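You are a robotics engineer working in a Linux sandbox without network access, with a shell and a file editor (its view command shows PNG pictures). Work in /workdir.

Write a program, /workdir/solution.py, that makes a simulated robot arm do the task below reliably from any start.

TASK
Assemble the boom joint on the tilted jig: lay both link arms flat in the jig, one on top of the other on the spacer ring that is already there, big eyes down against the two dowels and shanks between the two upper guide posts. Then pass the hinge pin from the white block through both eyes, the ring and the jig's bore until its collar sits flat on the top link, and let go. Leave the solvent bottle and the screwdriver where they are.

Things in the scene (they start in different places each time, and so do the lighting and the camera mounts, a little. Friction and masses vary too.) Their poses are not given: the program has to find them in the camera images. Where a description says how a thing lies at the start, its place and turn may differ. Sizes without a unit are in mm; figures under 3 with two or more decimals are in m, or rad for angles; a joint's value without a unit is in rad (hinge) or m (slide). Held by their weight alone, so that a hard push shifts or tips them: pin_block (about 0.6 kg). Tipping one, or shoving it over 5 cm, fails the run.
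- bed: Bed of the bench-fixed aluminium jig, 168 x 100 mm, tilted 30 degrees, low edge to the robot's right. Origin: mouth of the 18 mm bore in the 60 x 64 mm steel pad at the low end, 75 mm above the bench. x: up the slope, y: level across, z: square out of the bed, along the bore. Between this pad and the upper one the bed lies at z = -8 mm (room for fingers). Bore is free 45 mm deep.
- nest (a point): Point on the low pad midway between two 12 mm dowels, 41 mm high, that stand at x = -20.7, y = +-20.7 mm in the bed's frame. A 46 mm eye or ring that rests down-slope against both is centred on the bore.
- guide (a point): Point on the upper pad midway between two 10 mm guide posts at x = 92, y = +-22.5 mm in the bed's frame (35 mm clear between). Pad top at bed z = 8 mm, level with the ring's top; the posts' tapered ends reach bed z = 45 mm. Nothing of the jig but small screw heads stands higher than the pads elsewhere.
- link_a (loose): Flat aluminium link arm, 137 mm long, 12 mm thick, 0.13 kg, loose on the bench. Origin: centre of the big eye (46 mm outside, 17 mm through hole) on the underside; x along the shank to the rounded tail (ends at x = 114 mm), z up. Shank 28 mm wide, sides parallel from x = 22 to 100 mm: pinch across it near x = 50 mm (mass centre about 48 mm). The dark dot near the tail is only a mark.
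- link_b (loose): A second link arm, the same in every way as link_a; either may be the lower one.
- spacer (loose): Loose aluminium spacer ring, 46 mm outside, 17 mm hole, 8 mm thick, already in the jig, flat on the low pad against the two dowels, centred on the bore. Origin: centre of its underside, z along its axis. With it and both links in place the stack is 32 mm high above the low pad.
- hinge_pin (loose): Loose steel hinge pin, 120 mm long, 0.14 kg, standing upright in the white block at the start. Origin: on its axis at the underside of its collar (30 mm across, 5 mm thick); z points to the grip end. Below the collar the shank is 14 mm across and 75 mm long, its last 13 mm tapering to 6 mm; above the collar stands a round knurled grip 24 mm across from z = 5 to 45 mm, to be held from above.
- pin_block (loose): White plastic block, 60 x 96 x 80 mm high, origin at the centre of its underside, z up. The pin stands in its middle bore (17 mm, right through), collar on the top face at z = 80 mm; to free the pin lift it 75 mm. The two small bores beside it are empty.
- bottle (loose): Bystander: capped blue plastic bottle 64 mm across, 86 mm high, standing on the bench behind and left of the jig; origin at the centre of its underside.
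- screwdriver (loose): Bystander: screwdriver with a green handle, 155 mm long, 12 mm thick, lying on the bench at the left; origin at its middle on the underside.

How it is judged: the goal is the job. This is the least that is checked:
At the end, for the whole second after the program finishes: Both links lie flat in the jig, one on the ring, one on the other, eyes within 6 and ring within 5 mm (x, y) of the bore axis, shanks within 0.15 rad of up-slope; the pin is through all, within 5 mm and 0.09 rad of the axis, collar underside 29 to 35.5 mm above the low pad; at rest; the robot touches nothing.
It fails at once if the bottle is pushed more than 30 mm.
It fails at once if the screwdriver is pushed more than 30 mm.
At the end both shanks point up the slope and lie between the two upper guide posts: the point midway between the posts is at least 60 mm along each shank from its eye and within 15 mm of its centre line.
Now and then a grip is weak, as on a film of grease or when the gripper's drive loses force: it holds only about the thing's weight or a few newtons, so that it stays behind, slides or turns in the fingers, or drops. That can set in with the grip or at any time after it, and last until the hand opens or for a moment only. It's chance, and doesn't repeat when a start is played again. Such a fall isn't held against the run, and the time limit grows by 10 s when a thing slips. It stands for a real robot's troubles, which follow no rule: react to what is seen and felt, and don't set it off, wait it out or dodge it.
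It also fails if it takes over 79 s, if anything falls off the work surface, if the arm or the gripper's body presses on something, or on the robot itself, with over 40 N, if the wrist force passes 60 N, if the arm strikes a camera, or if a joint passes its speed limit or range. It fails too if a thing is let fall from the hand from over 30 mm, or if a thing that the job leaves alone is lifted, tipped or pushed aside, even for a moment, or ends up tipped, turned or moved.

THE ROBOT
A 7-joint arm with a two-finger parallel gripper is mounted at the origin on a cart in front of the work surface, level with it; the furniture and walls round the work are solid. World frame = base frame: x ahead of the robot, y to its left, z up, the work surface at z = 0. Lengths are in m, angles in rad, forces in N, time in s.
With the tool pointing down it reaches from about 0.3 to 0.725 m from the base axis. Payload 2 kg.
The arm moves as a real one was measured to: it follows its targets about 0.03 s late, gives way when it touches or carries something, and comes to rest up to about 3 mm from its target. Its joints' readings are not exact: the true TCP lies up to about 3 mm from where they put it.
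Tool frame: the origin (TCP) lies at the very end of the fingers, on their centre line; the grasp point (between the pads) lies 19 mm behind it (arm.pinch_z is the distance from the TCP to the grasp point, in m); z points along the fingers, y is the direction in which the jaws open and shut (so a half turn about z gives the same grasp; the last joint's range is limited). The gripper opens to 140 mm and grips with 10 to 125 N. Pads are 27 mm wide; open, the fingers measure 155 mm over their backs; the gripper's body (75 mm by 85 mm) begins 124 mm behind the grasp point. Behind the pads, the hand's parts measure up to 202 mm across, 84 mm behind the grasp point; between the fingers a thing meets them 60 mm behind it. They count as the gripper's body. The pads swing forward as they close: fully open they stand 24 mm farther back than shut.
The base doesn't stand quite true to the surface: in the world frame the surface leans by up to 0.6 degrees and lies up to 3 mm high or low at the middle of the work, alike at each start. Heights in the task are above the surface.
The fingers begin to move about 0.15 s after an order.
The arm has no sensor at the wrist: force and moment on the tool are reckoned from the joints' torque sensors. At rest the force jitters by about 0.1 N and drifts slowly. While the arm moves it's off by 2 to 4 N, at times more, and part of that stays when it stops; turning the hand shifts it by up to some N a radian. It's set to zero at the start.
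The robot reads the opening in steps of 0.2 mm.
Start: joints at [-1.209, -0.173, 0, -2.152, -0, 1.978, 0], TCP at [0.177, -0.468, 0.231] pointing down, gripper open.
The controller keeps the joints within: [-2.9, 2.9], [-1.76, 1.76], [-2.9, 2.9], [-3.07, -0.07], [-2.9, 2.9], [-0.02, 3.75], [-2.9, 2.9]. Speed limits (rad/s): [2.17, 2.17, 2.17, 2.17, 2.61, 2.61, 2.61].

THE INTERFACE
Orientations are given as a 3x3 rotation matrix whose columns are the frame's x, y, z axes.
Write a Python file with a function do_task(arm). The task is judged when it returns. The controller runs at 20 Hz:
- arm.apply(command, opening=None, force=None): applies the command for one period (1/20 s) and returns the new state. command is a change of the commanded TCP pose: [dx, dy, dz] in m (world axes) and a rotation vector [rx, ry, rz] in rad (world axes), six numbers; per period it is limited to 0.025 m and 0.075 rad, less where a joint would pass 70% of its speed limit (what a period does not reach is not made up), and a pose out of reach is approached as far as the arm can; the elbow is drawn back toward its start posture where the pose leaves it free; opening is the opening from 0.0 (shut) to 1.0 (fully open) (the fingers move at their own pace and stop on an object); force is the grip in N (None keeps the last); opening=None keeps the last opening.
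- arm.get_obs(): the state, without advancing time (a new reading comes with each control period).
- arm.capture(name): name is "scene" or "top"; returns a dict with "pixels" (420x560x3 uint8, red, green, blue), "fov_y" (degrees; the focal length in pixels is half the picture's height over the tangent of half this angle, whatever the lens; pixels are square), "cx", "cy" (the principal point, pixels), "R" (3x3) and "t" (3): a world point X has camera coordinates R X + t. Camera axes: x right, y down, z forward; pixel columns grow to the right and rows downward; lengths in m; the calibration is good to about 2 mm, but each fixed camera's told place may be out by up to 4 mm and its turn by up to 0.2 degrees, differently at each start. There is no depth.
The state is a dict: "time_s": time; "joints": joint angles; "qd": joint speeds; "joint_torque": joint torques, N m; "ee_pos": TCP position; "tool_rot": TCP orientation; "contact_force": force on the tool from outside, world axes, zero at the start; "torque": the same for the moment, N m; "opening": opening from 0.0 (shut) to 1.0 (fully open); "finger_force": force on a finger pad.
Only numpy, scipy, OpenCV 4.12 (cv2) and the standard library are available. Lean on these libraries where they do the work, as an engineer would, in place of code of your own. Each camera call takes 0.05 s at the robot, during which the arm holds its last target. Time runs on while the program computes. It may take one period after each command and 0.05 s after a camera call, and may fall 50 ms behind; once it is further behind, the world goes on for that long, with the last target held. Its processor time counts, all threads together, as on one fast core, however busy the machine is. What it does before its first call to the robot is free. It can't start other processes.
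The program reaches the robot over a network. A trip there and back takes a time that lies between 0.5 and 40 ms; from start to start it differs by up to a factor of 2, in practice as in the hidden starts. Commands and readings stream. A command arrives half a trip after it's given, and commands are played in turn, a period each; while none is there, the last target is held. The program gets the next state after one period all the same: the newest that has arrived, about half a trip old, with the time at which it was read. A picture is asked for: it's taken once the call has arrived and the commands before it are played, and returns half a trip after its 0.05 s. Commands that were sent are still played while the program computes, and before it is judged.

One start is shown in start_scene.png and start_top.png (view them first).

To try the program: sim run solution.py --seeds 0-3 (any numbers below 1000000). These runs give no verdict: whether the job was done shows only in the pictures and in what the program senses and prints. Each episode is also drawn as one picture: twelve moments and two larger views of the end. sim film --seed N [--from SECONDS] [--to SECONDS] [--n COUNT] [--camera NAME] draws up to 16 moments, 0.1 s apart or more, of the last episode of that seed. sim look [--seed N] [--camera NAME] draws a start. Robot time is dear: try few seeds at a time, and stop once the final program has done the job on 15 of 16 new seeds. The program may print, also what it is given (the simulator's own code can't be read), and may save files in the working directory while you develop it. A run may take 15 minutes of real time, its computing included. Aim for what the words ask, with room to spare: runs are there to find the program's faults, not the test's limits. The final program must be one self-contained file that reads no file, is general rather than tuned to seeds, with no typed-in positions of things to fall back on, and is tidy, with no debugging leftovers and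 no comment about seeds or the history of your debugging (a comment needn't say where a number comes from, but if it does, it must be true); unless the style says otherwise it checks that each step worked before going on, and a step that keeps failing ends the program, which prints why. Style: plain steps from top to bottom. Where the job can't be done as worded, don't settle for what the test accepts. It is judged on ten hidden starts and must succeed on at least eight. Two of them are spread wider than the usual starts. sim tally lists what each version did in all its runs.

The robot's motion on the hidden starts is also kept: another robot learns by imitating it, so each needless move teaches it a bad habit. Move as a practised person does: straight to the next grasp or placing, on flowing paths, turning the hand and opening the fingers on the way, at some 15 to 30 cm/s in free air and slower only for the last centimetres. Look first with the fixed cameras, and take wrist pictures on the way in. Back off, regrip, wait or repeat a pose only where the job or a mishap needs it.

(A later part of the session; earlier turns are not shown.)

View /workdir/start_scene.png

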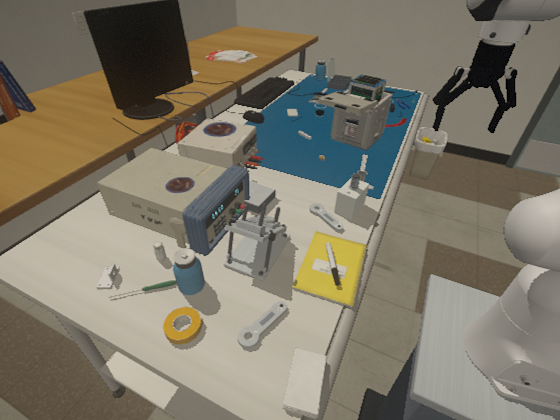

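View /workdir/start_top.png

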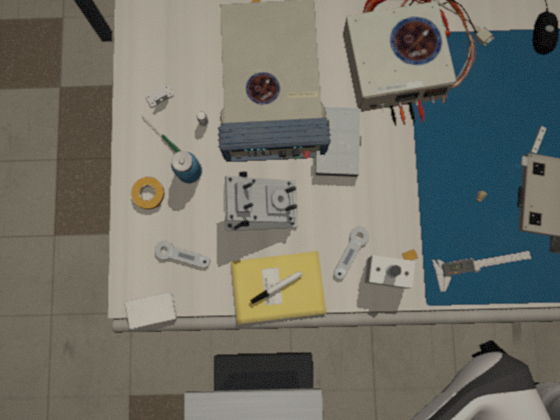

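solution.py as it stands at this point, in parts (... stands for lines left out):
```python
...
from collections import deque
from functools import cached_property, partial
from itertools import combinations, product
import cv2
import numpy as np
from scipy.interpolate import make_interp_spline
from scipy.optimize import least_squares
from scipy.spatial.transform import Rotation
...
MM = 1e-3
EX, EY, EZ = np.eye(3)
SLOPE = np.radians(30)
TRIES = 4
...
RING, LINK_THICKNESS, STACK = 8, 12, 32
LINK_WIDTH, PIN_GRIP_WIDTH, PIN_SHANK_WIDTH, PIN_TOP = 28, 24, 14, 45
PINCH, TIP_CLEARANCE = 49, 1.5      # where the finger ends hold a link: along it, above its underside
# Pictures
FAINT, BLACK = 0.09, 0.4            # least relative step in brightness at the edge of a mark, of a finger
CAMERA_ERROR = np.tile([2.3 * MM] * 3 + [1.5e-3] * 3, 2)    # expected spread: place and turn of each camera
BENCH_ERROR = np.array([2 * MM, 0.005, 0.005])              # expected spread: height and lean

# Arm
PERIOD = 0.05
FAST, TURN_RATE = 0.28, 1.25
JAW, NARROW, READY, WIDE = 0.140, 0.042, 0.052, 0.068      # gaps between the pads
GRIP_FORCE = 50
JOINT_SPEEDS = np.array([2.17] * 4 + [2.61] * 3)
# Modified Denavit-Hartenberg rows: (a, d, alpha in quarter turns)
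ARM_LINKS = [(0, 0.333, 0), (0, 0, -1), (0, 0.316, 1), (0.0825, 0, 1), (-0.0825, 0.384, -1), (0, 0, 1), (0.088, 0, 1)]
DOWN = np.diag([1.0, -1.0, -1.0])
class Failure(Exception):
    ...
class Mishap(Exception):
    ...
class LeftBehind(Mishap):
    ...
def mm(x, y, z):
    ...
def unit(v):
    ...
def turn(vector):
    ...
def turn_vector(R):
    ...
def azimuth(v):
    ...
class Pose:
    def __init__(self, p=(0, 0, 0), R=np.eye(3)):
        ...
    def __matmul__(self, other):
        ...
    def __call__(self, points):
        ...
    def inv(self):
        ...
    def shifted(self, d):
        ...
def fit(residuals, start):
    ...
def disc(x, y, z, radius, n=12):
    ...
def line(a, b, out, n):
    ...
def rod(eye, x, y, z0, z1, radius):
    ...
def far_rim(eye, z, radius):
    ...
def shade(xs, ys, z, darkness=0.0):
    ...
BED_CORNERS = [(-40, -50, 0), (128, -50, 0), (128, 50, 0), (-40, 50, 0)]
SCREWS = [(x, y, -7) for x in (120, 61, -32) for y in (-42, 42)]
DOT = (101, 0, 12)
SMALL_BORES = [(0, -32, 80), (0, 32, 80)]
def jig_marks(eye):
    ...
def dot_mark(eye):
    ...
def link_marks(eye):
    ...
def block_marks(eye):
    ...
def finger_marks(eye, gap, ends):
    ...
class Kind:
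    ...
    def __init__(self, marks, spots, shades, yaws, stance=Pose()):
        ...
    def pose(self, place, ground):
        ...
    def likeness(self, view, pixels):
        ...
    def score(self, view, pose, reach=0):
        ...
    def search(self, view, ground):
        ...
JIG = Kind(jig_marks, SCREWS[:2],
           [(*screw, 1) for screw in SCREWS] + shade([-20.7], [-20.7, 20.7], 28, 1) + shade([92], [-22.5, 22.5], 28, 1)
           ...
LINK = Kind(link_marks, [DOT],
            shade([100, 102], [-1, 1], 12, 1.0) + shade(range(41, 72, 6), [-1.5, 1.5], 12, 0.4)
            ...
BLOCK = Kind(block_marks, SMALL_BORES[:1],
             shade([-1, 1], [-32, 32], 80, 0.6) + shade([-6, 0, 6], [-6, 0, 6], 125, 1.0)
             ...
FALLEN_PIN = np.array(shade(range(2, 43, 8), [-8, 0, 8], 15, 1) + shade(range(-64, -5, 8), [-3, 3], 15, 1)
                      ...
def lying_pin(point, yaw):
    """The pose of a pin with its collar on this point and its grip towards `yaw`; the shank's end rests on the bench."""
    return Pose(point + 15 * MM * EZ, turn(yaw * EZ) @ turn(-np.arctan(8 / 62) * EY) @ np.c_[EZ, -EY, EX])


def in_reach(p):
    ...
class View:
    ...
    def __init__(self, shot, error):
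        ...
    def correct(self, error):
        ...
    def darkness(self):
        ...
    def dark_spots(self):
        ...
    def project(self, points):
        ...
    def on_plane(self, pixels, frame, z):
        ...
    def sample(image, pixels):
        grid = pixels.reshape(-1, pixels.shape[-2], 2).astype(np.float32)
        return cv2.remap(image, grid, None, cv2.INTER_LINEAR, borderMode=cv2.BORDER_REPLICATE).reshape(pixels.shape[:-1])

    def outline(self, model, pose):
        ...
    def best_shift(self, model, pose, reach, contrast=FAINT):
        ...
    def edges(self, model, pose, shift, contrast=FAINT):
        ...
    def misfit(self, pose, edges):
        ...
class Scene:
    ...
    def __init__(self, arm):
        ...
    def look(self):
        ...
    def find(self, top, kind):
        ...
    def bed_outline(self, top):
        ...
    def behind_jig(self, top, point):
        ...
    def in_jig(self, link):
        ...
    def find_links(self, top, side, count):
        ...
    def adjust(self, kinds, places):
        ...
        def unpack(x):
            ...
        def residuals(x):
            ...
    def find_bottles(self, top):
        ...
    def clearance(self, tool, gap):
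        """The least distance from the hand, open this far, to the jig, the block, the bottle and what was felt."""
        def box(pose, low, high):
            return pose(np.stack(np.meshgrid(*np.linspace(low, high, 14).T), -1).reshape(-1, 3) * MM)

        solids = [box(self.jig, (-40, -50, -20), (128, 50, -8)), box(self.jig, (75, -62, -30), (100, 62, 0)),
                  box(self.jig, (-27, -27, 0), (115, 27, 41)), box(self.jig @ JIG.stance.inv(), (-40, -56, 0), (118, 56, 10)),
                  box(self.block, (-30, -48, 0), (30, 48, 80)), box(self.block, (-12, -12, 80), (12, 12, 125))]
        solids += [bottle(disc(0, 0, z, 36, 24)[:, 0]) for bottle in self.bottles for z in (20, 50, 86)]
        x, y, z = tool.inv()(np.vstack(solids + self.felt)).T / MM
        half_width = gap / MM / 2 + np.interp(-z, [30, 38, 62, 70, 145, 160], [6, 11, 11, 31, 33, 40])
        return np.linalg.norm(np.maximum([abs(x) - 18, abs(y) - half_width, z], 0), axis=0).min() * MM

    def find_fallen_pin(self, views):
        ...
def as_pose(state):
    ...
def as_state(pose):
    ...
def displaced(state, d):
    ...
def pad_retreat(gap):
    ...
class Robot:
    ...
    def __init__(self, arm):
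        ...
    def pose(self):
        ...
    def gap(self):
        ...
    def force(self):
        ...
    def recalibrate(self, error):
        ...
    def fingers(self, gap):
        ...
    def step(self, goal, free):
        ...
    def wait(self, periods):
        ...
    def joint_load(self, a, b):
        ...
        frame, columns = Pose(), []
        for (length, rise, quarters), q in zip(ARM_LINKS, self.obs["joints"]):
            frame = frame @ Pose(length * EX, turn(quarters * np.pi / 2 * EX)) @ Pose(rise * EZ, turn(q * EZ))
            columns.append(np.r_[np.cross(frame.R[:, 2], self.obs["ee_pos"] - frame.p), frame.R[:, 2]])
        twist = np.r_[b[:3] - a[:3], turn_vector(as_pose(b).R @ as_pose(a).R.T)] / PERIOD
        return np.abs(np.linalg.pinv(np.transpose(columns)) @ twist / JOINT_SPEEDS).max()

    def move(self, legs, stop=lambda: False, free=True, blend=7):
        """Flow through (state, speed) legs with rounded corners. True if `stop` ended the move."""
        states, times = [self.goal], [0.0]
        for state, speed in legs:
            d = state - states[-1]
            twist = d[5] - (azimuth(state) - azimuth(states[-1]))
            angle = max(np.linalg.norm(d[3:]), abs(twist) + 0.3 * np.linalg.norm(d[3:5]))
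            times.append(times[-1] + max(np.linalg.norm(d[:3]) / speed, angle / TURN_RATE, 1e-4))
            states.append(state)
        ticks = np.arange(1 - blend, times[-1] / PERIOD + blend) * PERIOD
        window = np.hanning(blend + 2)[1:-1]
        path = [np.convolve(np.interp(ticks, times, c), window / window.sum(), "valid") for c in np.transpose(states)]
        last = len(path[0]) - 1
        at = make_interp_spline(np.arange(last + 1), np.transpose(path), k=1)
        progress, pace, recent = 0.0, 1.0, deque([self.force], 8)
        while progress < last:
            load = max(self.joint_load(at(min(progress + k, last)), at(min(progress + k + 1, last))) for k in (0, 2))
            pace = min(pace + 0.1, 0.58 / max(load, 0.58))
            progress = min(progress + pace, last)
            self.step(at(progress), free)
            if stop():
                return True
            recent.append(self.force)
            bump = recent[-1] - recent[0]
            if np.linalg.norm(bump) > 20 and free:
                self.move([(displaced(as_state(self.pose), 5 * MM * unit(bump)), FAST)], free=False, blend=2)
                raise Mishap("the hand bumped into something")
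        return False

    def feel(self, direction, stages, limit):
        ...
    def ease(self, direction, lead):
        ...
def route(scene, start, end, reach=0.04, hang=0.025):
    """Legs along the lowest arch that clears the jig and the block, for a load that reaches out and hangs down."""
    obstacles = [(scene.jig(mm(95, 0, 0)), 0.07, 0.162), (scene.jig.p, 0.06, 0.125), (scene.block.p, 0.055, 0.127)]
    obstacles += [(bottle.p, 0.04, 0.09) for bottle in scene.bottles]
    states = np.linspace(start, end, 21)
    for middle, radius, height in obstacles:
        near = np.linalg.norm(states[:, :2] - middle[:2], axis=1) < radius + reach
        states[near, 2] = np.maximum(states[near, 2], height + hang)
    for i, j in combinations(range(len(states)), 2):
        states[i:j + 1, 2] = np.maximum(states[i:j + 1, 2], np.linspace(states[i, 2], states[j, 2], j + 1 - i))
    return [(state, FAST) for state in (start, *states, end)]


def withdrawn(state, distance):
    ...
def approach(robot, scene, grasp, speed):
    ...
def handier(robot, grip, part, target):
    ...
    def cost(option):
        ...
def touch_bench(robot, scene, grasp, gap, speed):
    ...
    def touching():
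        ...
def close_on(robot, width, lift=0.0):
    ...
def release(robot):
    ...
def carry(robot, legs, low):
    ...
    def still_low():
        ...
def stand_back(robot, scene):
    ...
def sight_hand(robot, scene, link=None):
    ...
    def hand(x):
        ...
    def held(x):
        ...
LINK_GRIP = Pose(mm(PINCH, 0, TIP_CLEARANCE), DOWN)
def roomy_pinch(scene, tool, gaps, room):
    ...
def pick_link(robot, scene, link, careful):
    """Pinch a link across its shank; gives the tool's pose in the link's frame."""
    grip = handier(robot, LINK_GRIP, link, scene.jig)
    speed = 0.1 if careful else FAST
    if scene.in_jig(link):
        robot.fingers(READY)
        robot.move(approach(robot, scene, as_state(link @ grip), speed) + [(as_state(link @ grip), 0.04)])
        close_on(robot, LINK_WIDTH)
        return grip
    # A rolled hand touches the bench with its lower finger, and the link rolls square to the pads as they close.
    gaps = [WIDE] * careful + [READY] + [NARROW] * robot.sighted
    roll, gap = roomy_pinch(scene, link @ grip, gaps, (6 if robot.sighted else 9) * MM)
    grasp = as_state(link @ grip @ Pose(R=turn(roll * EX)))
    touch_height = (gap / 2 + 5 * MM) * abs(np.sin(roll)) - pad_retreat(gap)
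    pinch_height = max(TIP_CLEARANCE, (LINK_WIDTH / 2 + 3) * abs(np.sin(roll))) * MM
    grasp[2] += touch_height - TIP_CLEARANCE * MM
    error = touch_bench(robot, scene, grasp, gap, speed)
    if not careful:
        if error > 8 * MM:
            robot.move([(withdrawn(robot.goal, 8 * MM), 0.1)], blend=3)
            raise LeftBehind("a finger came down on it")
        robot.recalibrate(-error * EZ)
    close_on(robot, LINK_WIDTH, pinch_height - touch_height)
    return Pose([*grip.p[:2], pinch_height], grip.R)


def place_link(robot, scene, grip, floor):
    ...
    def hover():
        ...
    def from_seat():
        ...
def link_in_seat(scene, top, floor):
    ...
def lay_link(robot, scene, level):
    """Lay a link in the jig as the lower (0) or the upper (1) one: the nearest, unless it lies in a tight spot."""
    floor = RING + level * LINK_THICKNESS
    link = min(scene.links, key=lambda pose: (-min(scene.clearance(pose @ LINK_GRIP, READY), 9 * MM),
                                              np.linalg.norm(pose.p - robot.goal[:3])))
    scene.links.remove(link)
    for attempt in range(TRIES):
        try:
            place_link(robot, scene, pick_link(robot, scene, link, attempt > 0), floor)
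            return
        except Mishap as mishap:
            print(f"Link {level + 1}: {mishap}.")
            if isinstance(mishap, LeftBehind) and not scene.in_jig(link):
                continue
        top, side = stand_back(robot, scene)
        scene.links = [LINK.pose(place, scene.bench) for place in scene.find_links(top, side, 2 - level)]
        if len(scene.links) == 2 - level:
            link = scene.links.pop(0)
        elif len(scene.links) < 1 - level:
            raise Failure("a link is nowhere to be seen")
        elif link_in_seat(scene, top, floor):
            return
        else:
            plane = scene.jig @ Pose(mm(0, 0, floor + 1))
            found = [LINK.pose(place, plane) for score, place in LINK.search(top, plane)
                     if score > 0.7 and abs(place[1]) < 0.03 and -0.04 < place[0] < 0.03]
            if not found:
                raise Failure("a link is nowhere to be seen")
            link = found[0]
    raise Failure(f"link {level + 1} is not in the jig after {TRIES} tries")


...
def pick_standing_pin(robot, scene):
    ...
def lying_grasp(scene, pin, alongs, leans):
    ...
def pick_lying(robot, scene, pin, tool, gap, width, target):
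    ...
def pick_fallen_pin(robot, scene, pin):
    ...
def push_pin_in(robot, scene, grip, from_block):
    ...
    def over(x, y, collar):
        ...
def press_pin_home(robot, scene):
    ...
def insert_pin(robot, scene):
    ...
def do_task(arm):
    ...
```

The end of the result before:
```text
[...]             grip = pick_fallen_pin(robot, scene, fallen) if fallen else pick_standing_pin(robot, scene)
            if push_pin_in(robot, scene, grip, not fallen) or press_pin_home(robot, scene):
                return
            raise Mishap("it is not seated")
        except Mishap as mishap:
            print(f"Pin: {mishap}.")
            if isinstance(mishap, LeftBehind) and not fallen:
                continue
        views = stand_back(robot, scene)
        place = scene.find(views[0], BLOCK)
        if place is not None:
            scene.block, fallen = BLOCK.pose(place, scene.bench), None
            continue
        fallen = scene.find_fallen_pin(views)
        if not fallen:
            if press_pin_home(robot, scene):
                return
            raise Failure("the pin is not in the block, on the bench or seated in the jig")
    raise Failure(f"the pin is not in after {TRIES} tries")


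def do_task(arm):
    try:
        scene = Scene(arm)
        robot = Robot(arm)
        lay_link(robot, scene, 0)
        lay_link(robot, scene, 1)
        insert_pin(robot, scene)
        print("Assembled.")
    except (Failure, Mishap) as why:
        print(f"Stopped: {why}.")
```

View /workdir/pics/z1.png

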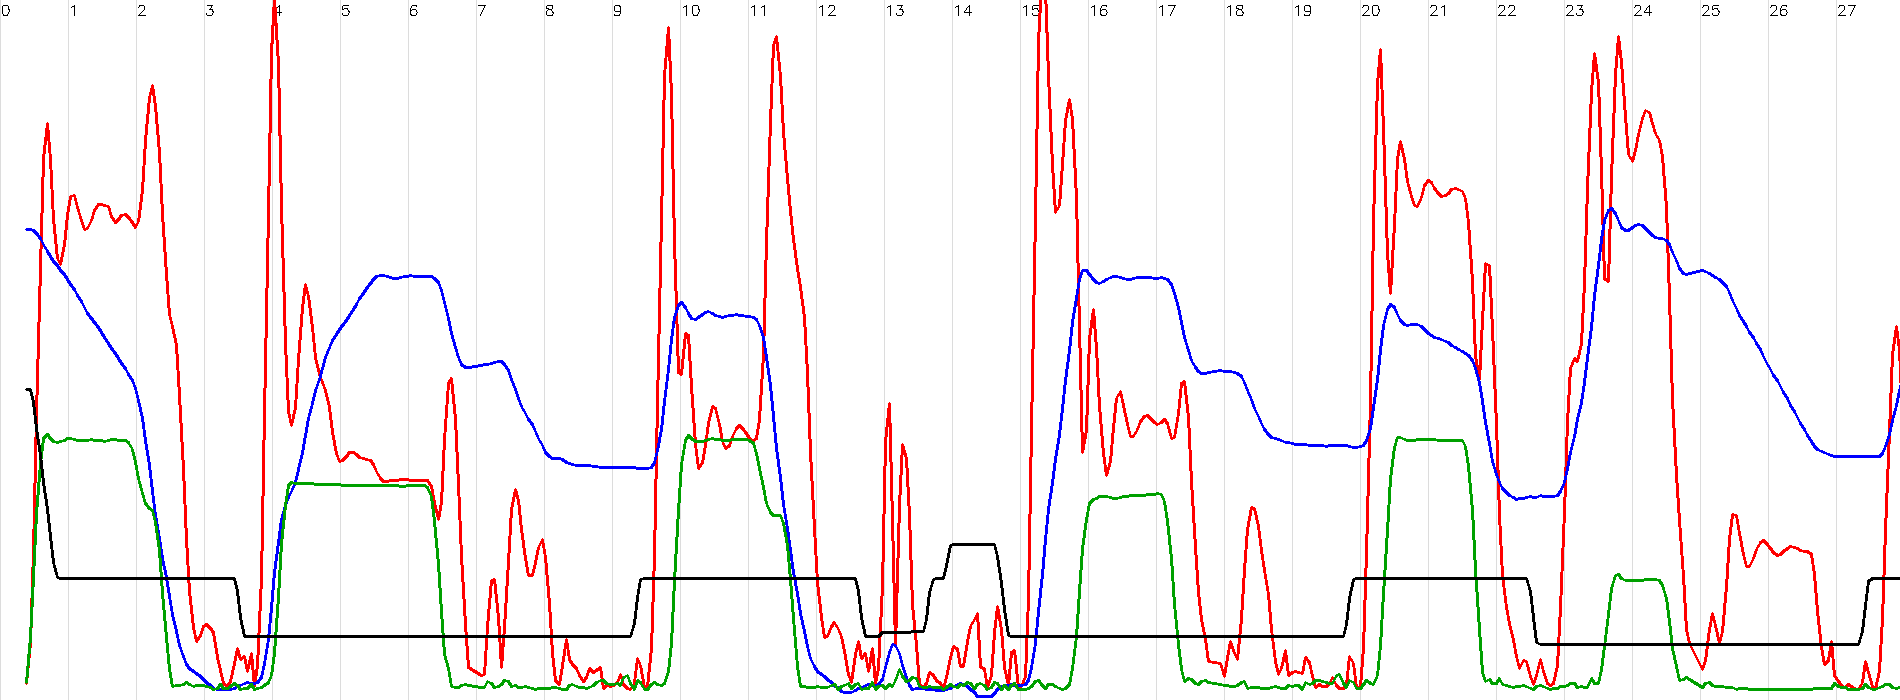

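```bash
cd /workdir; python3 - <<'E'
s=open('solution.py').read()
def rep(a,b):
    global s
    assert s.count(a)==1,a
    s=s.replace(a,b)
rep("free=True, blend=7","free=True, blend=9")
rep("FAST, TURN_RATE = 0.28, 1.25","FAST, TURN_RATE = 0.27, 1.3")
rep("    return [(state, FAST) for state in (start, *states, end)]","    return [(start, 0.2)] + [(state, FAST) for state in (*states, end)]")
rep("    # A rolled hand touches the bench with its lower finger, and the link rolls square to the pads as they close.\n","")
rep("    touch_height = (gap / 2","    # A rolled hand touches the bench with its lower finger.\n    touch_height = (gap / 2")
rep("""        if error > 8 * MM:
""","""        if error > 8 * MM:      # a finger came down on the link
""")
rep("""            raise LeftBehind("a finger came down on it")
""","""            return pick_link(robot, scene, link, True)
""")
rep('''gives the tool's pose in the link's frame."""
    grip = handier(robot, LINK''','''gives the tool's pose in the link's frame.

    `careful` is for a link that is not surely flat on the bench where it was seen: slower, and opening wider."""
    grip = handier(robot, LINK''')
rep("""    for attempt in range(TRIES):
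        try:
            place_link(robot, scene, pick_link(robot, scene, link, attempt > 0), floor)""","""    fallen = False
    for _ in range(TRIES):
        try:
            place_link(robot, scene, pick_link(robot, scene, link, fallen), floor)""")
rep("""        top, side = stand_back(robot, scene)
""","""        fallen = True
        top, side = stand_back(robot, scene)
""")
rep("""box(self.jig, (-27, -27, 0), (115, 27, 41)), box(self.jig @ JIG.stance.inv(), (-40, -56, 0), (118, 56, 10)),
""","""box(self.jig, (-27, -27, 0), (115, 27, 41)),
                  box(self.jig @ JIG.stance.inv(), (-40, -56, 0), (118, 56, 10)),
""")
rep("""        return cv2.remap(image, grid, None, cv2.INTER_LINEAR, borderMode=cv2.BORDER_REPLICATE).reshape(pixels.shape[:-1])""","""        values = cv2.remap(image, grid, None, cv2.INTER_LINEAR, borderMode=cv2.BORDER_REPLICATE)
        return values.reshape(pixels.shape[:-1])""")
rep("The pose of a pin with its collar on this point and its grip towards `yaw`; the shank's end rests on the bench.","A pin lying with its collar on this point, its grip towards `yaw` and its shank's end on the bench.")
rep("(pin,","(pin,") if False else None
open('solution.py','w').write(s)
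E
awk 'length>120{print FILENAME": "FNR}' solution.py; wc -l solution.py; sim run solution.py --seeds 100-107 | sed 's/peaks (.*limit)://' | grep -v printed
```

```text
964 solution.py
seed 100: ran (25.08 s, 0.12 s of it while the program computed)
   {'wrist_N': 9.81, 'joint_speed': 0.5}
    Assembled.
seed 101: ran (28.65 s, 0.14 s of it while the program computed)
   {'wrist_N': 10.91, 'joint_speed': 0.59}
    Link 2: the grip gave way.
    Assembled.
seed 102: ran (27.42 s, 0.12 s of it while the program computed)
   {'wrist_N': 10.77, 'joint_speed': 0.61}
    Assembled.
seed 103: ran (27.64 s, 0.16 s of it while the program computed)
   {'wrist_N': 8.78, 'joint_speed': 0.68}
    Assembled.
seed 104: ran (26.56 s, 0.14 s of it while the program computed)
   {'wrist_N': 8.86, 'joint_speed': 0.5}
    Assembled.
seed 105: ran (27.81 s, 0.17 s of it while the program computed)
   {'wrist_N': 16.77, 'joint_speed': 0.59}
    Link 1: the grip gave way.
    Assembled.
seed 106: ran (27.44 s, 0.13 s of it while the program computed)
   {'wrist_N': 11.45, 'joint_speed': 0.66}
    Assembled.
seed 107: ran (30.4 s, 0.14 s of it while the program computed)
   {'wrist_N': 13.74, 'joint_speed': 0.62}
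    Link 1: the grip gave way.
    Link 2: the grip gave way.
    Assembled.
seed 100 drawn, picture: /workdir/pics/film_123_100.png
seed 101 drawn, picture: /workdir/pics/film_123_101.png
seed 102 drawn, picture: /workdir/pics/film_123_102.png
seed 103 drawn, picture: /workdir/pics/film_123_103.png
seed 104 drawn, picture: /workdir/pics/film_123_104.png
seed 105 drawn, picture: /workdir/pics/film_123_105.png
seed 106 drawn, picture: /workdir/pics/film_123_106.png
seed 107 drawn, picture: /workdir/pics/film_123_107.png
8 run
```

```bash
cd /workdir; sim run solution.py --seeds 108-115 | sed 's/peaks (.*limit)://' | grep -v -E "printed|drawn"; cat > dev/ends.py <<'E'
import cv2,glob,numpy as np,sys
T=[]
for s in range(int(sys.argv[1]),int(sys.argv[2])+1):
    f=max(glob.glob('/workdir/pics/film_*_%d.png'%s),key=lambda f:int(f.split('_')[1]));im=cv2.imread(f)[675:]
    t=np.hstack([im[150:290,205:365],im[160:300,795:955]]);t=cv2.resize(t,None,fx=3,fy=3,interpolation=cv2.INTER_CUBIC);cv2.putText(t,str(s),(5,25),0,.9,(0,0,255),2);T.append(t)
for j in range(0,len(T),8): cv2.imwrite('/workdir/pics/ends%d.png'%(j//8),np.vstack([np.hstack(T[i:i+2]) for i in range(j,j+8,2)]))
E
python3 dev/ends.py 100 115
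```

View /workdir/pics/ends0.png

View /workdir/pics/ends1.png

```text
seed 108: ran (26.17 s, 0.18 s of it while the program computed)
   {'wrist_N': 10.1, 'joint_speed': 0.48}
    Assembled.
seed 109: ran (27.04 s, 0.19 s of it while the program computed)
   {'wrist_N': 10.07, 'joint_speed': 0.59}
    Assembled.
seed 110: ran (26.52 s, 0.16 s of it while the program computed)
   {'wrist_N': 10.24, 'joint_speed': 0.48}
    Assembled.
seed 111: ran (27.4 s, 0.14 s of it while the program computed)
   {'wrist_N': 13.63, 'joint_speed': 0.49}
    Assembled.
seed 112: ran (26.36 s, 0.13 s of it while the program computed)
   {'wrist_N': 10.59, 'joint_speed': 0.59}
    Assembled.
seed 113: ran (26.58 s, 0.11 s of it while the program computed)
   {'wrist_N': 9.09, 'joint_speed': 0.57}
    Assembled.
seed 114: ran (29.71 s, 0.16 s of it while the program computed)
   {'wrist_N': 16.83, 'joint_speed': 0.59}
    Assembled.
seed 115: ran (27.2 s, 0.14 s of it while the program computed)
   {'wrist_N': 10.07, 'joint_speed': 0.58}
    Assembled.
8 run
```

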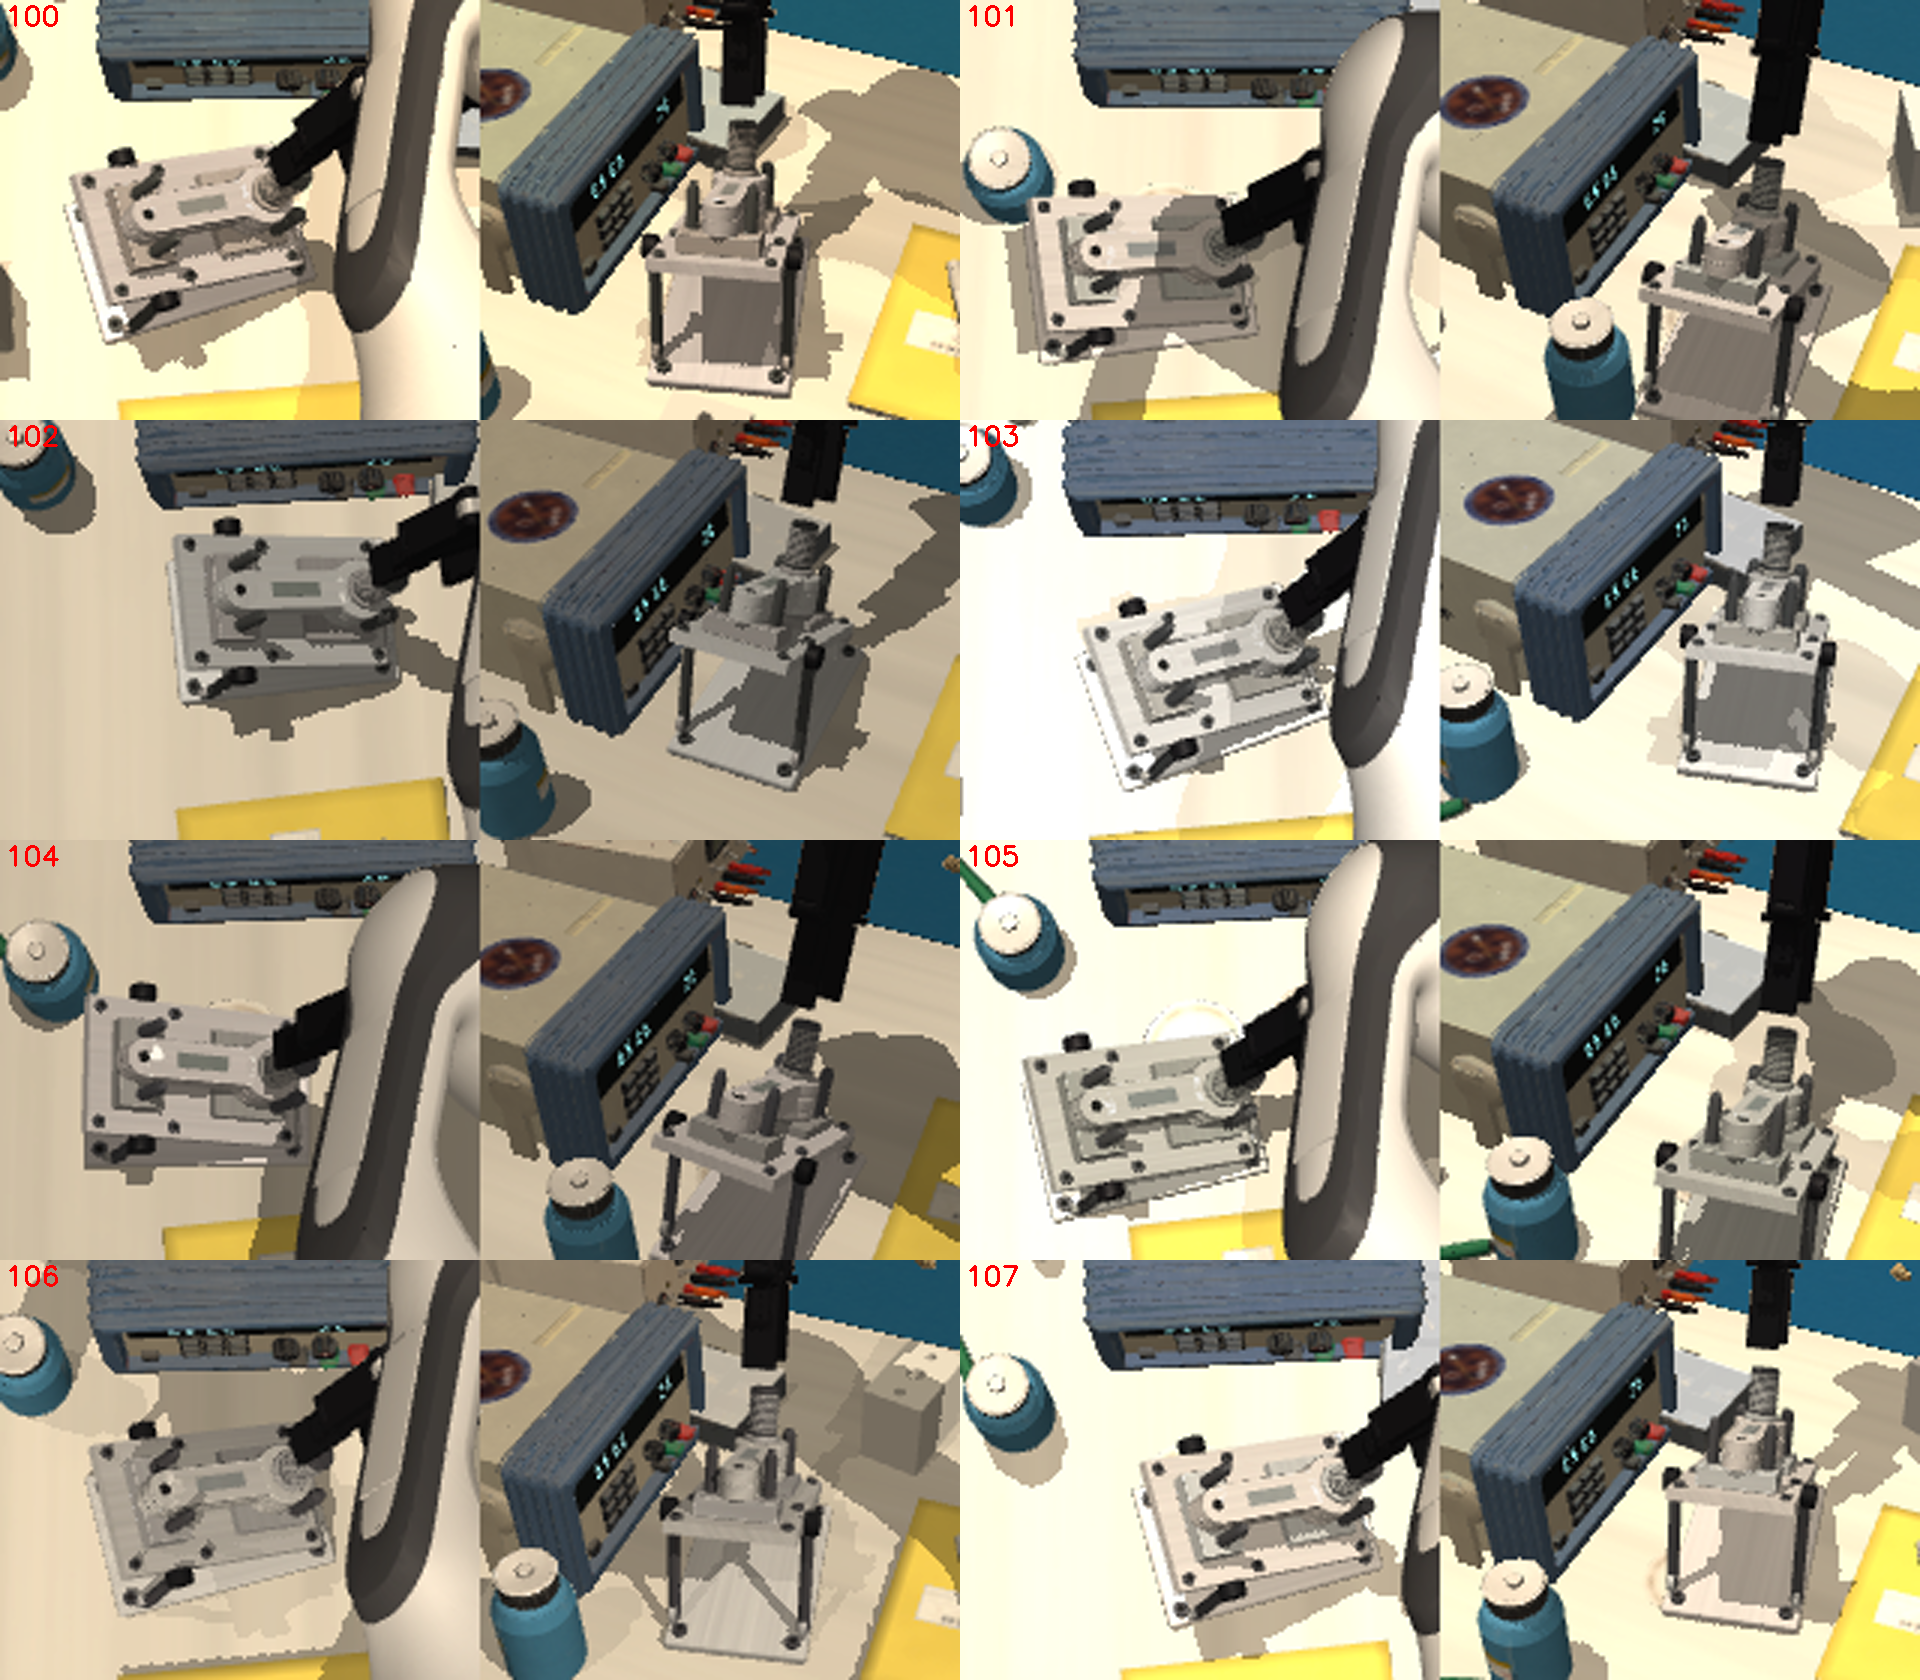

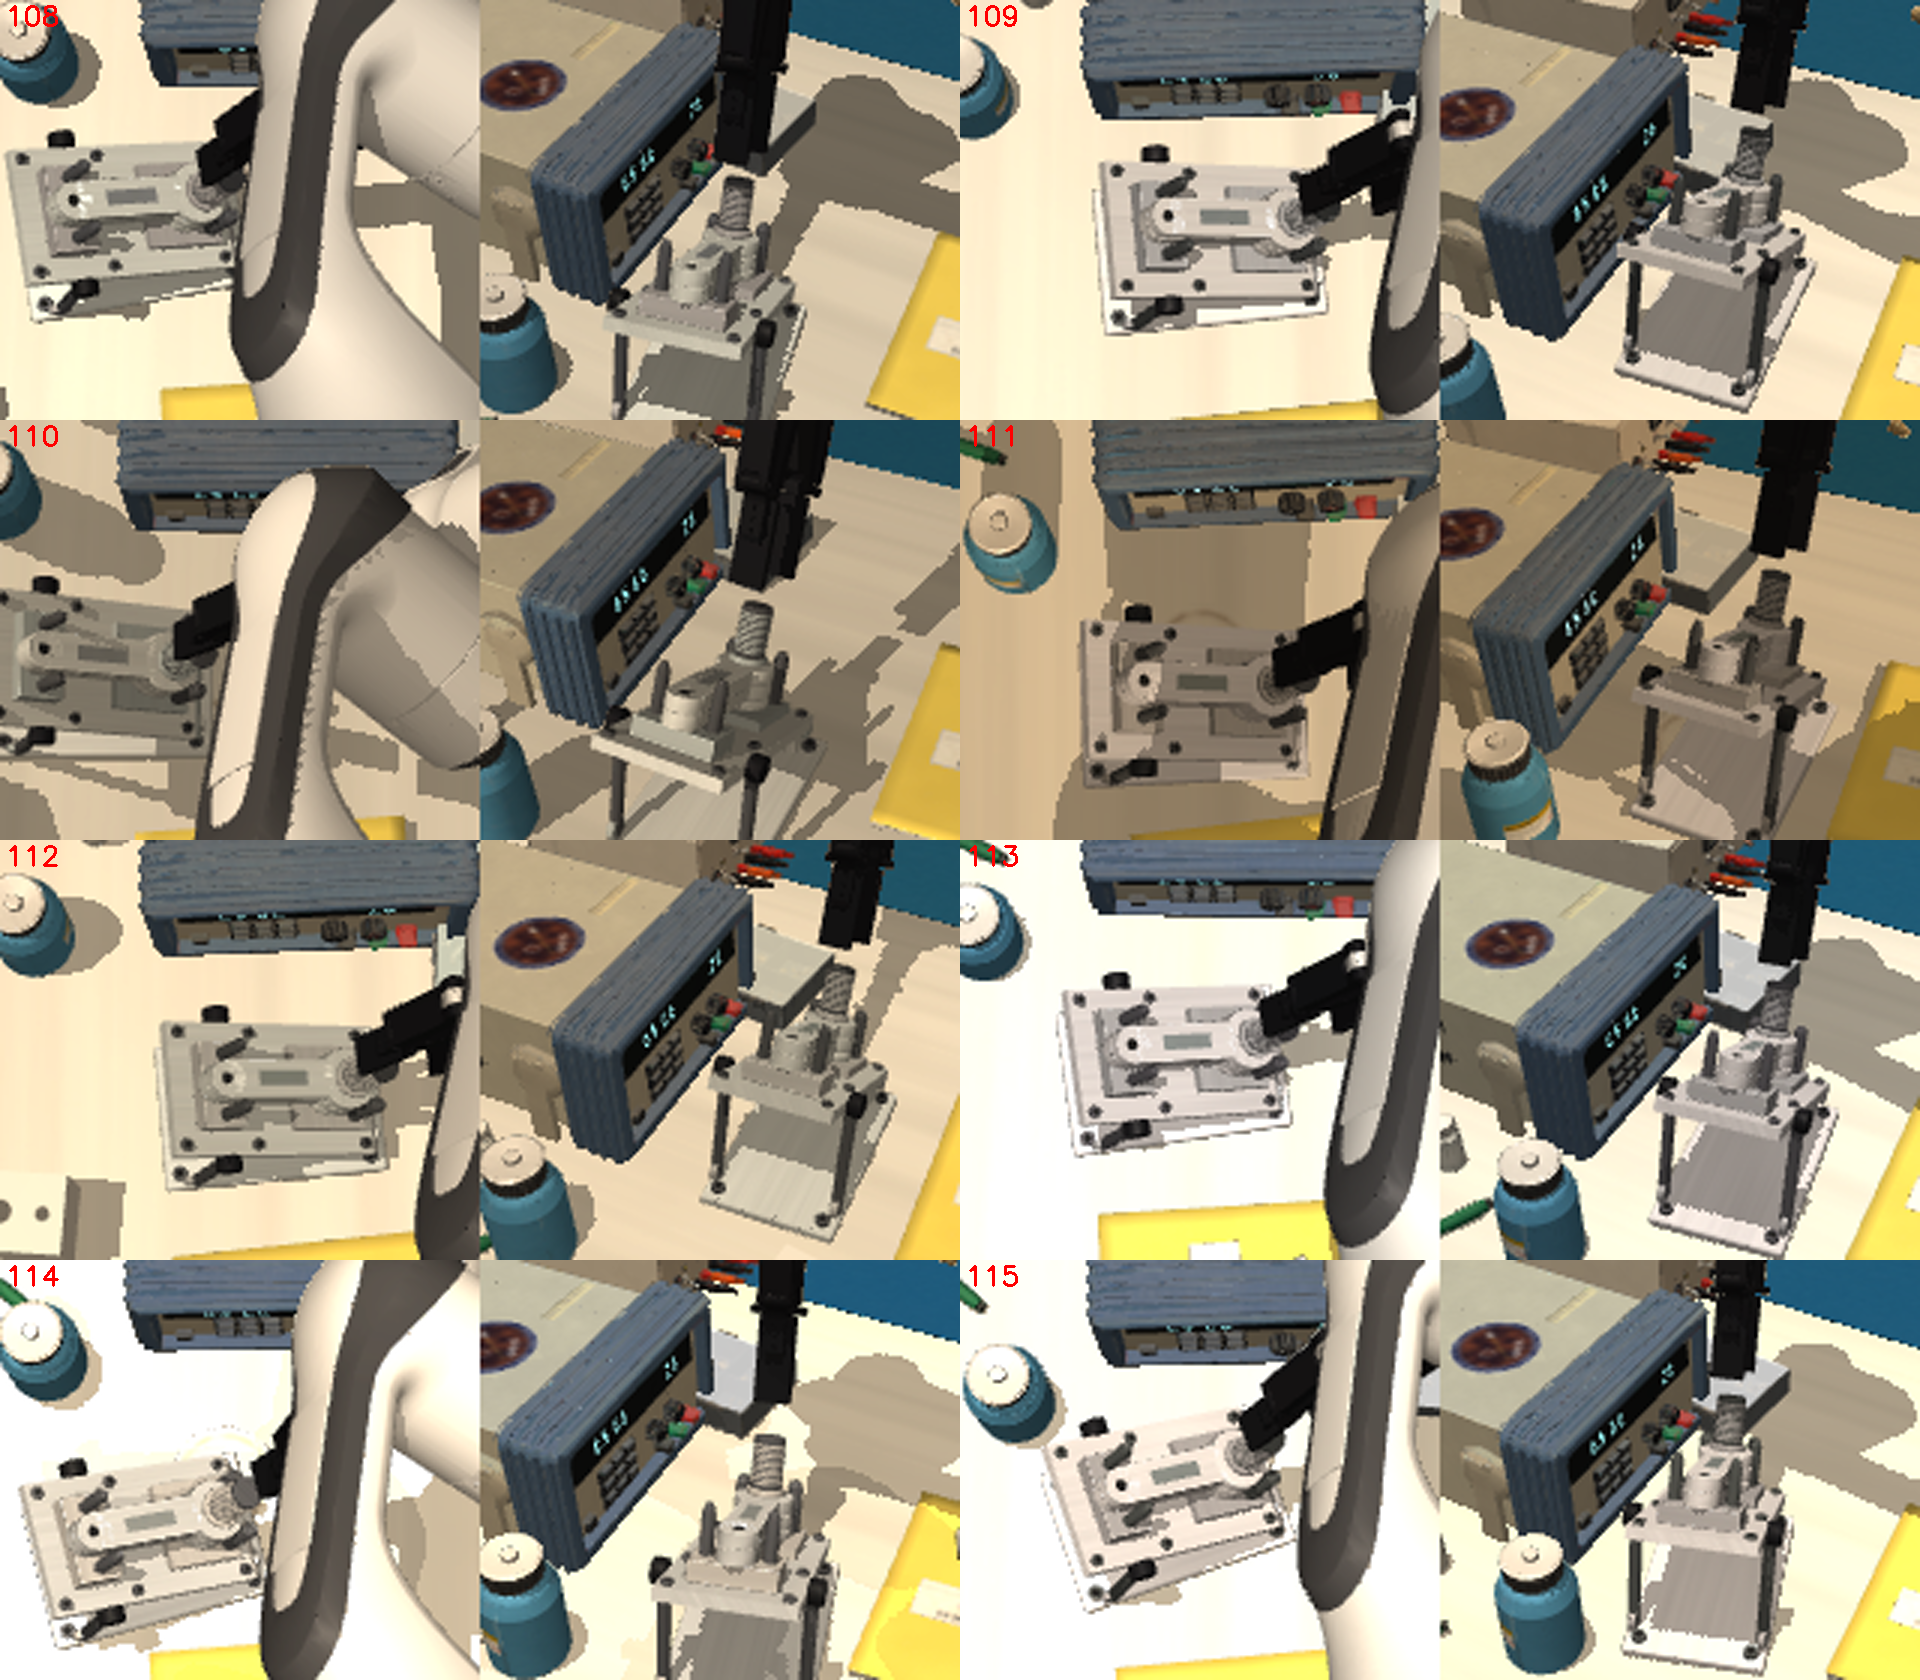

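```bash
cd /workdir; grep -n -E "print\(|open\(|seed|pickle|^import|^from" solution.py; grep -E "^(def|class) " solution.py | sed 's/(.*//' | sort | uniq -d; sim tally | tail -8
```

```text
7:from collections import deque
8:from functools import cached_property, partial
9:from itertools import combinations, product
11:import cv2
12:import numpy as np
13:from scipy.interpolate import make_interp_spline
14:from scipy.optimize import least_squares
15:from scipy.spatial.transform import Rotation
804:            print(f"Link {level + 1}: {mishap}.")
939:            print(f"Pin: {mishap}.")
962:        print("Assembled.")
964:        print(f"Stopped: {why}.")
version 10, dev/run.py: 4 runs, on seeds 11,14,41,50; peak wrist force 16 N, highest fall 1 mm, largest shift of a thing to be left alone 0 mm
version 11, dev/rund.py: 8 runs, on seeds 0-7; peak wrist force 48 N, highest fall 101 mm, largest shift of a thing to be left alone 0 mm
version 12, dev/rund.py: 4 runs, on seeds 4-7; peak wrist force 19 N, highest fall 118 mm, largest shift of a thing to be left alone 0 mm
version 13, dev/rund.py: 4 runs, on seeds 4-5,8-9; peak wrist force 16 N, highest fall 106 mm, largest shift of a thing to be left alone 0 mm
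version 14, dev/rund.py: 4 runs, on seeds 4-6,9; peak wrist force 16 N, highest fall 113 mm, largest shift of a thing to be left alone 0 mm
version 15, dev/rund.py: 4 runs, on seeds 5,9,12-13; peak wrist force 17 N, highest fall 105 mm, largest shift of a thing to be left alone 0 mm
version 16, dev/run.py: 1 runs, on seeds 20; peak wrist force 12 N, highest fall 0 mm, largest shift of a thing to be left alone 0 mm
version 17, solution.py as it stands: 16 runs, on seeds 100-115; peak wrist force 17 N, highest fall 0 mm, largest shift of a thing to be left alone 0 mm
```

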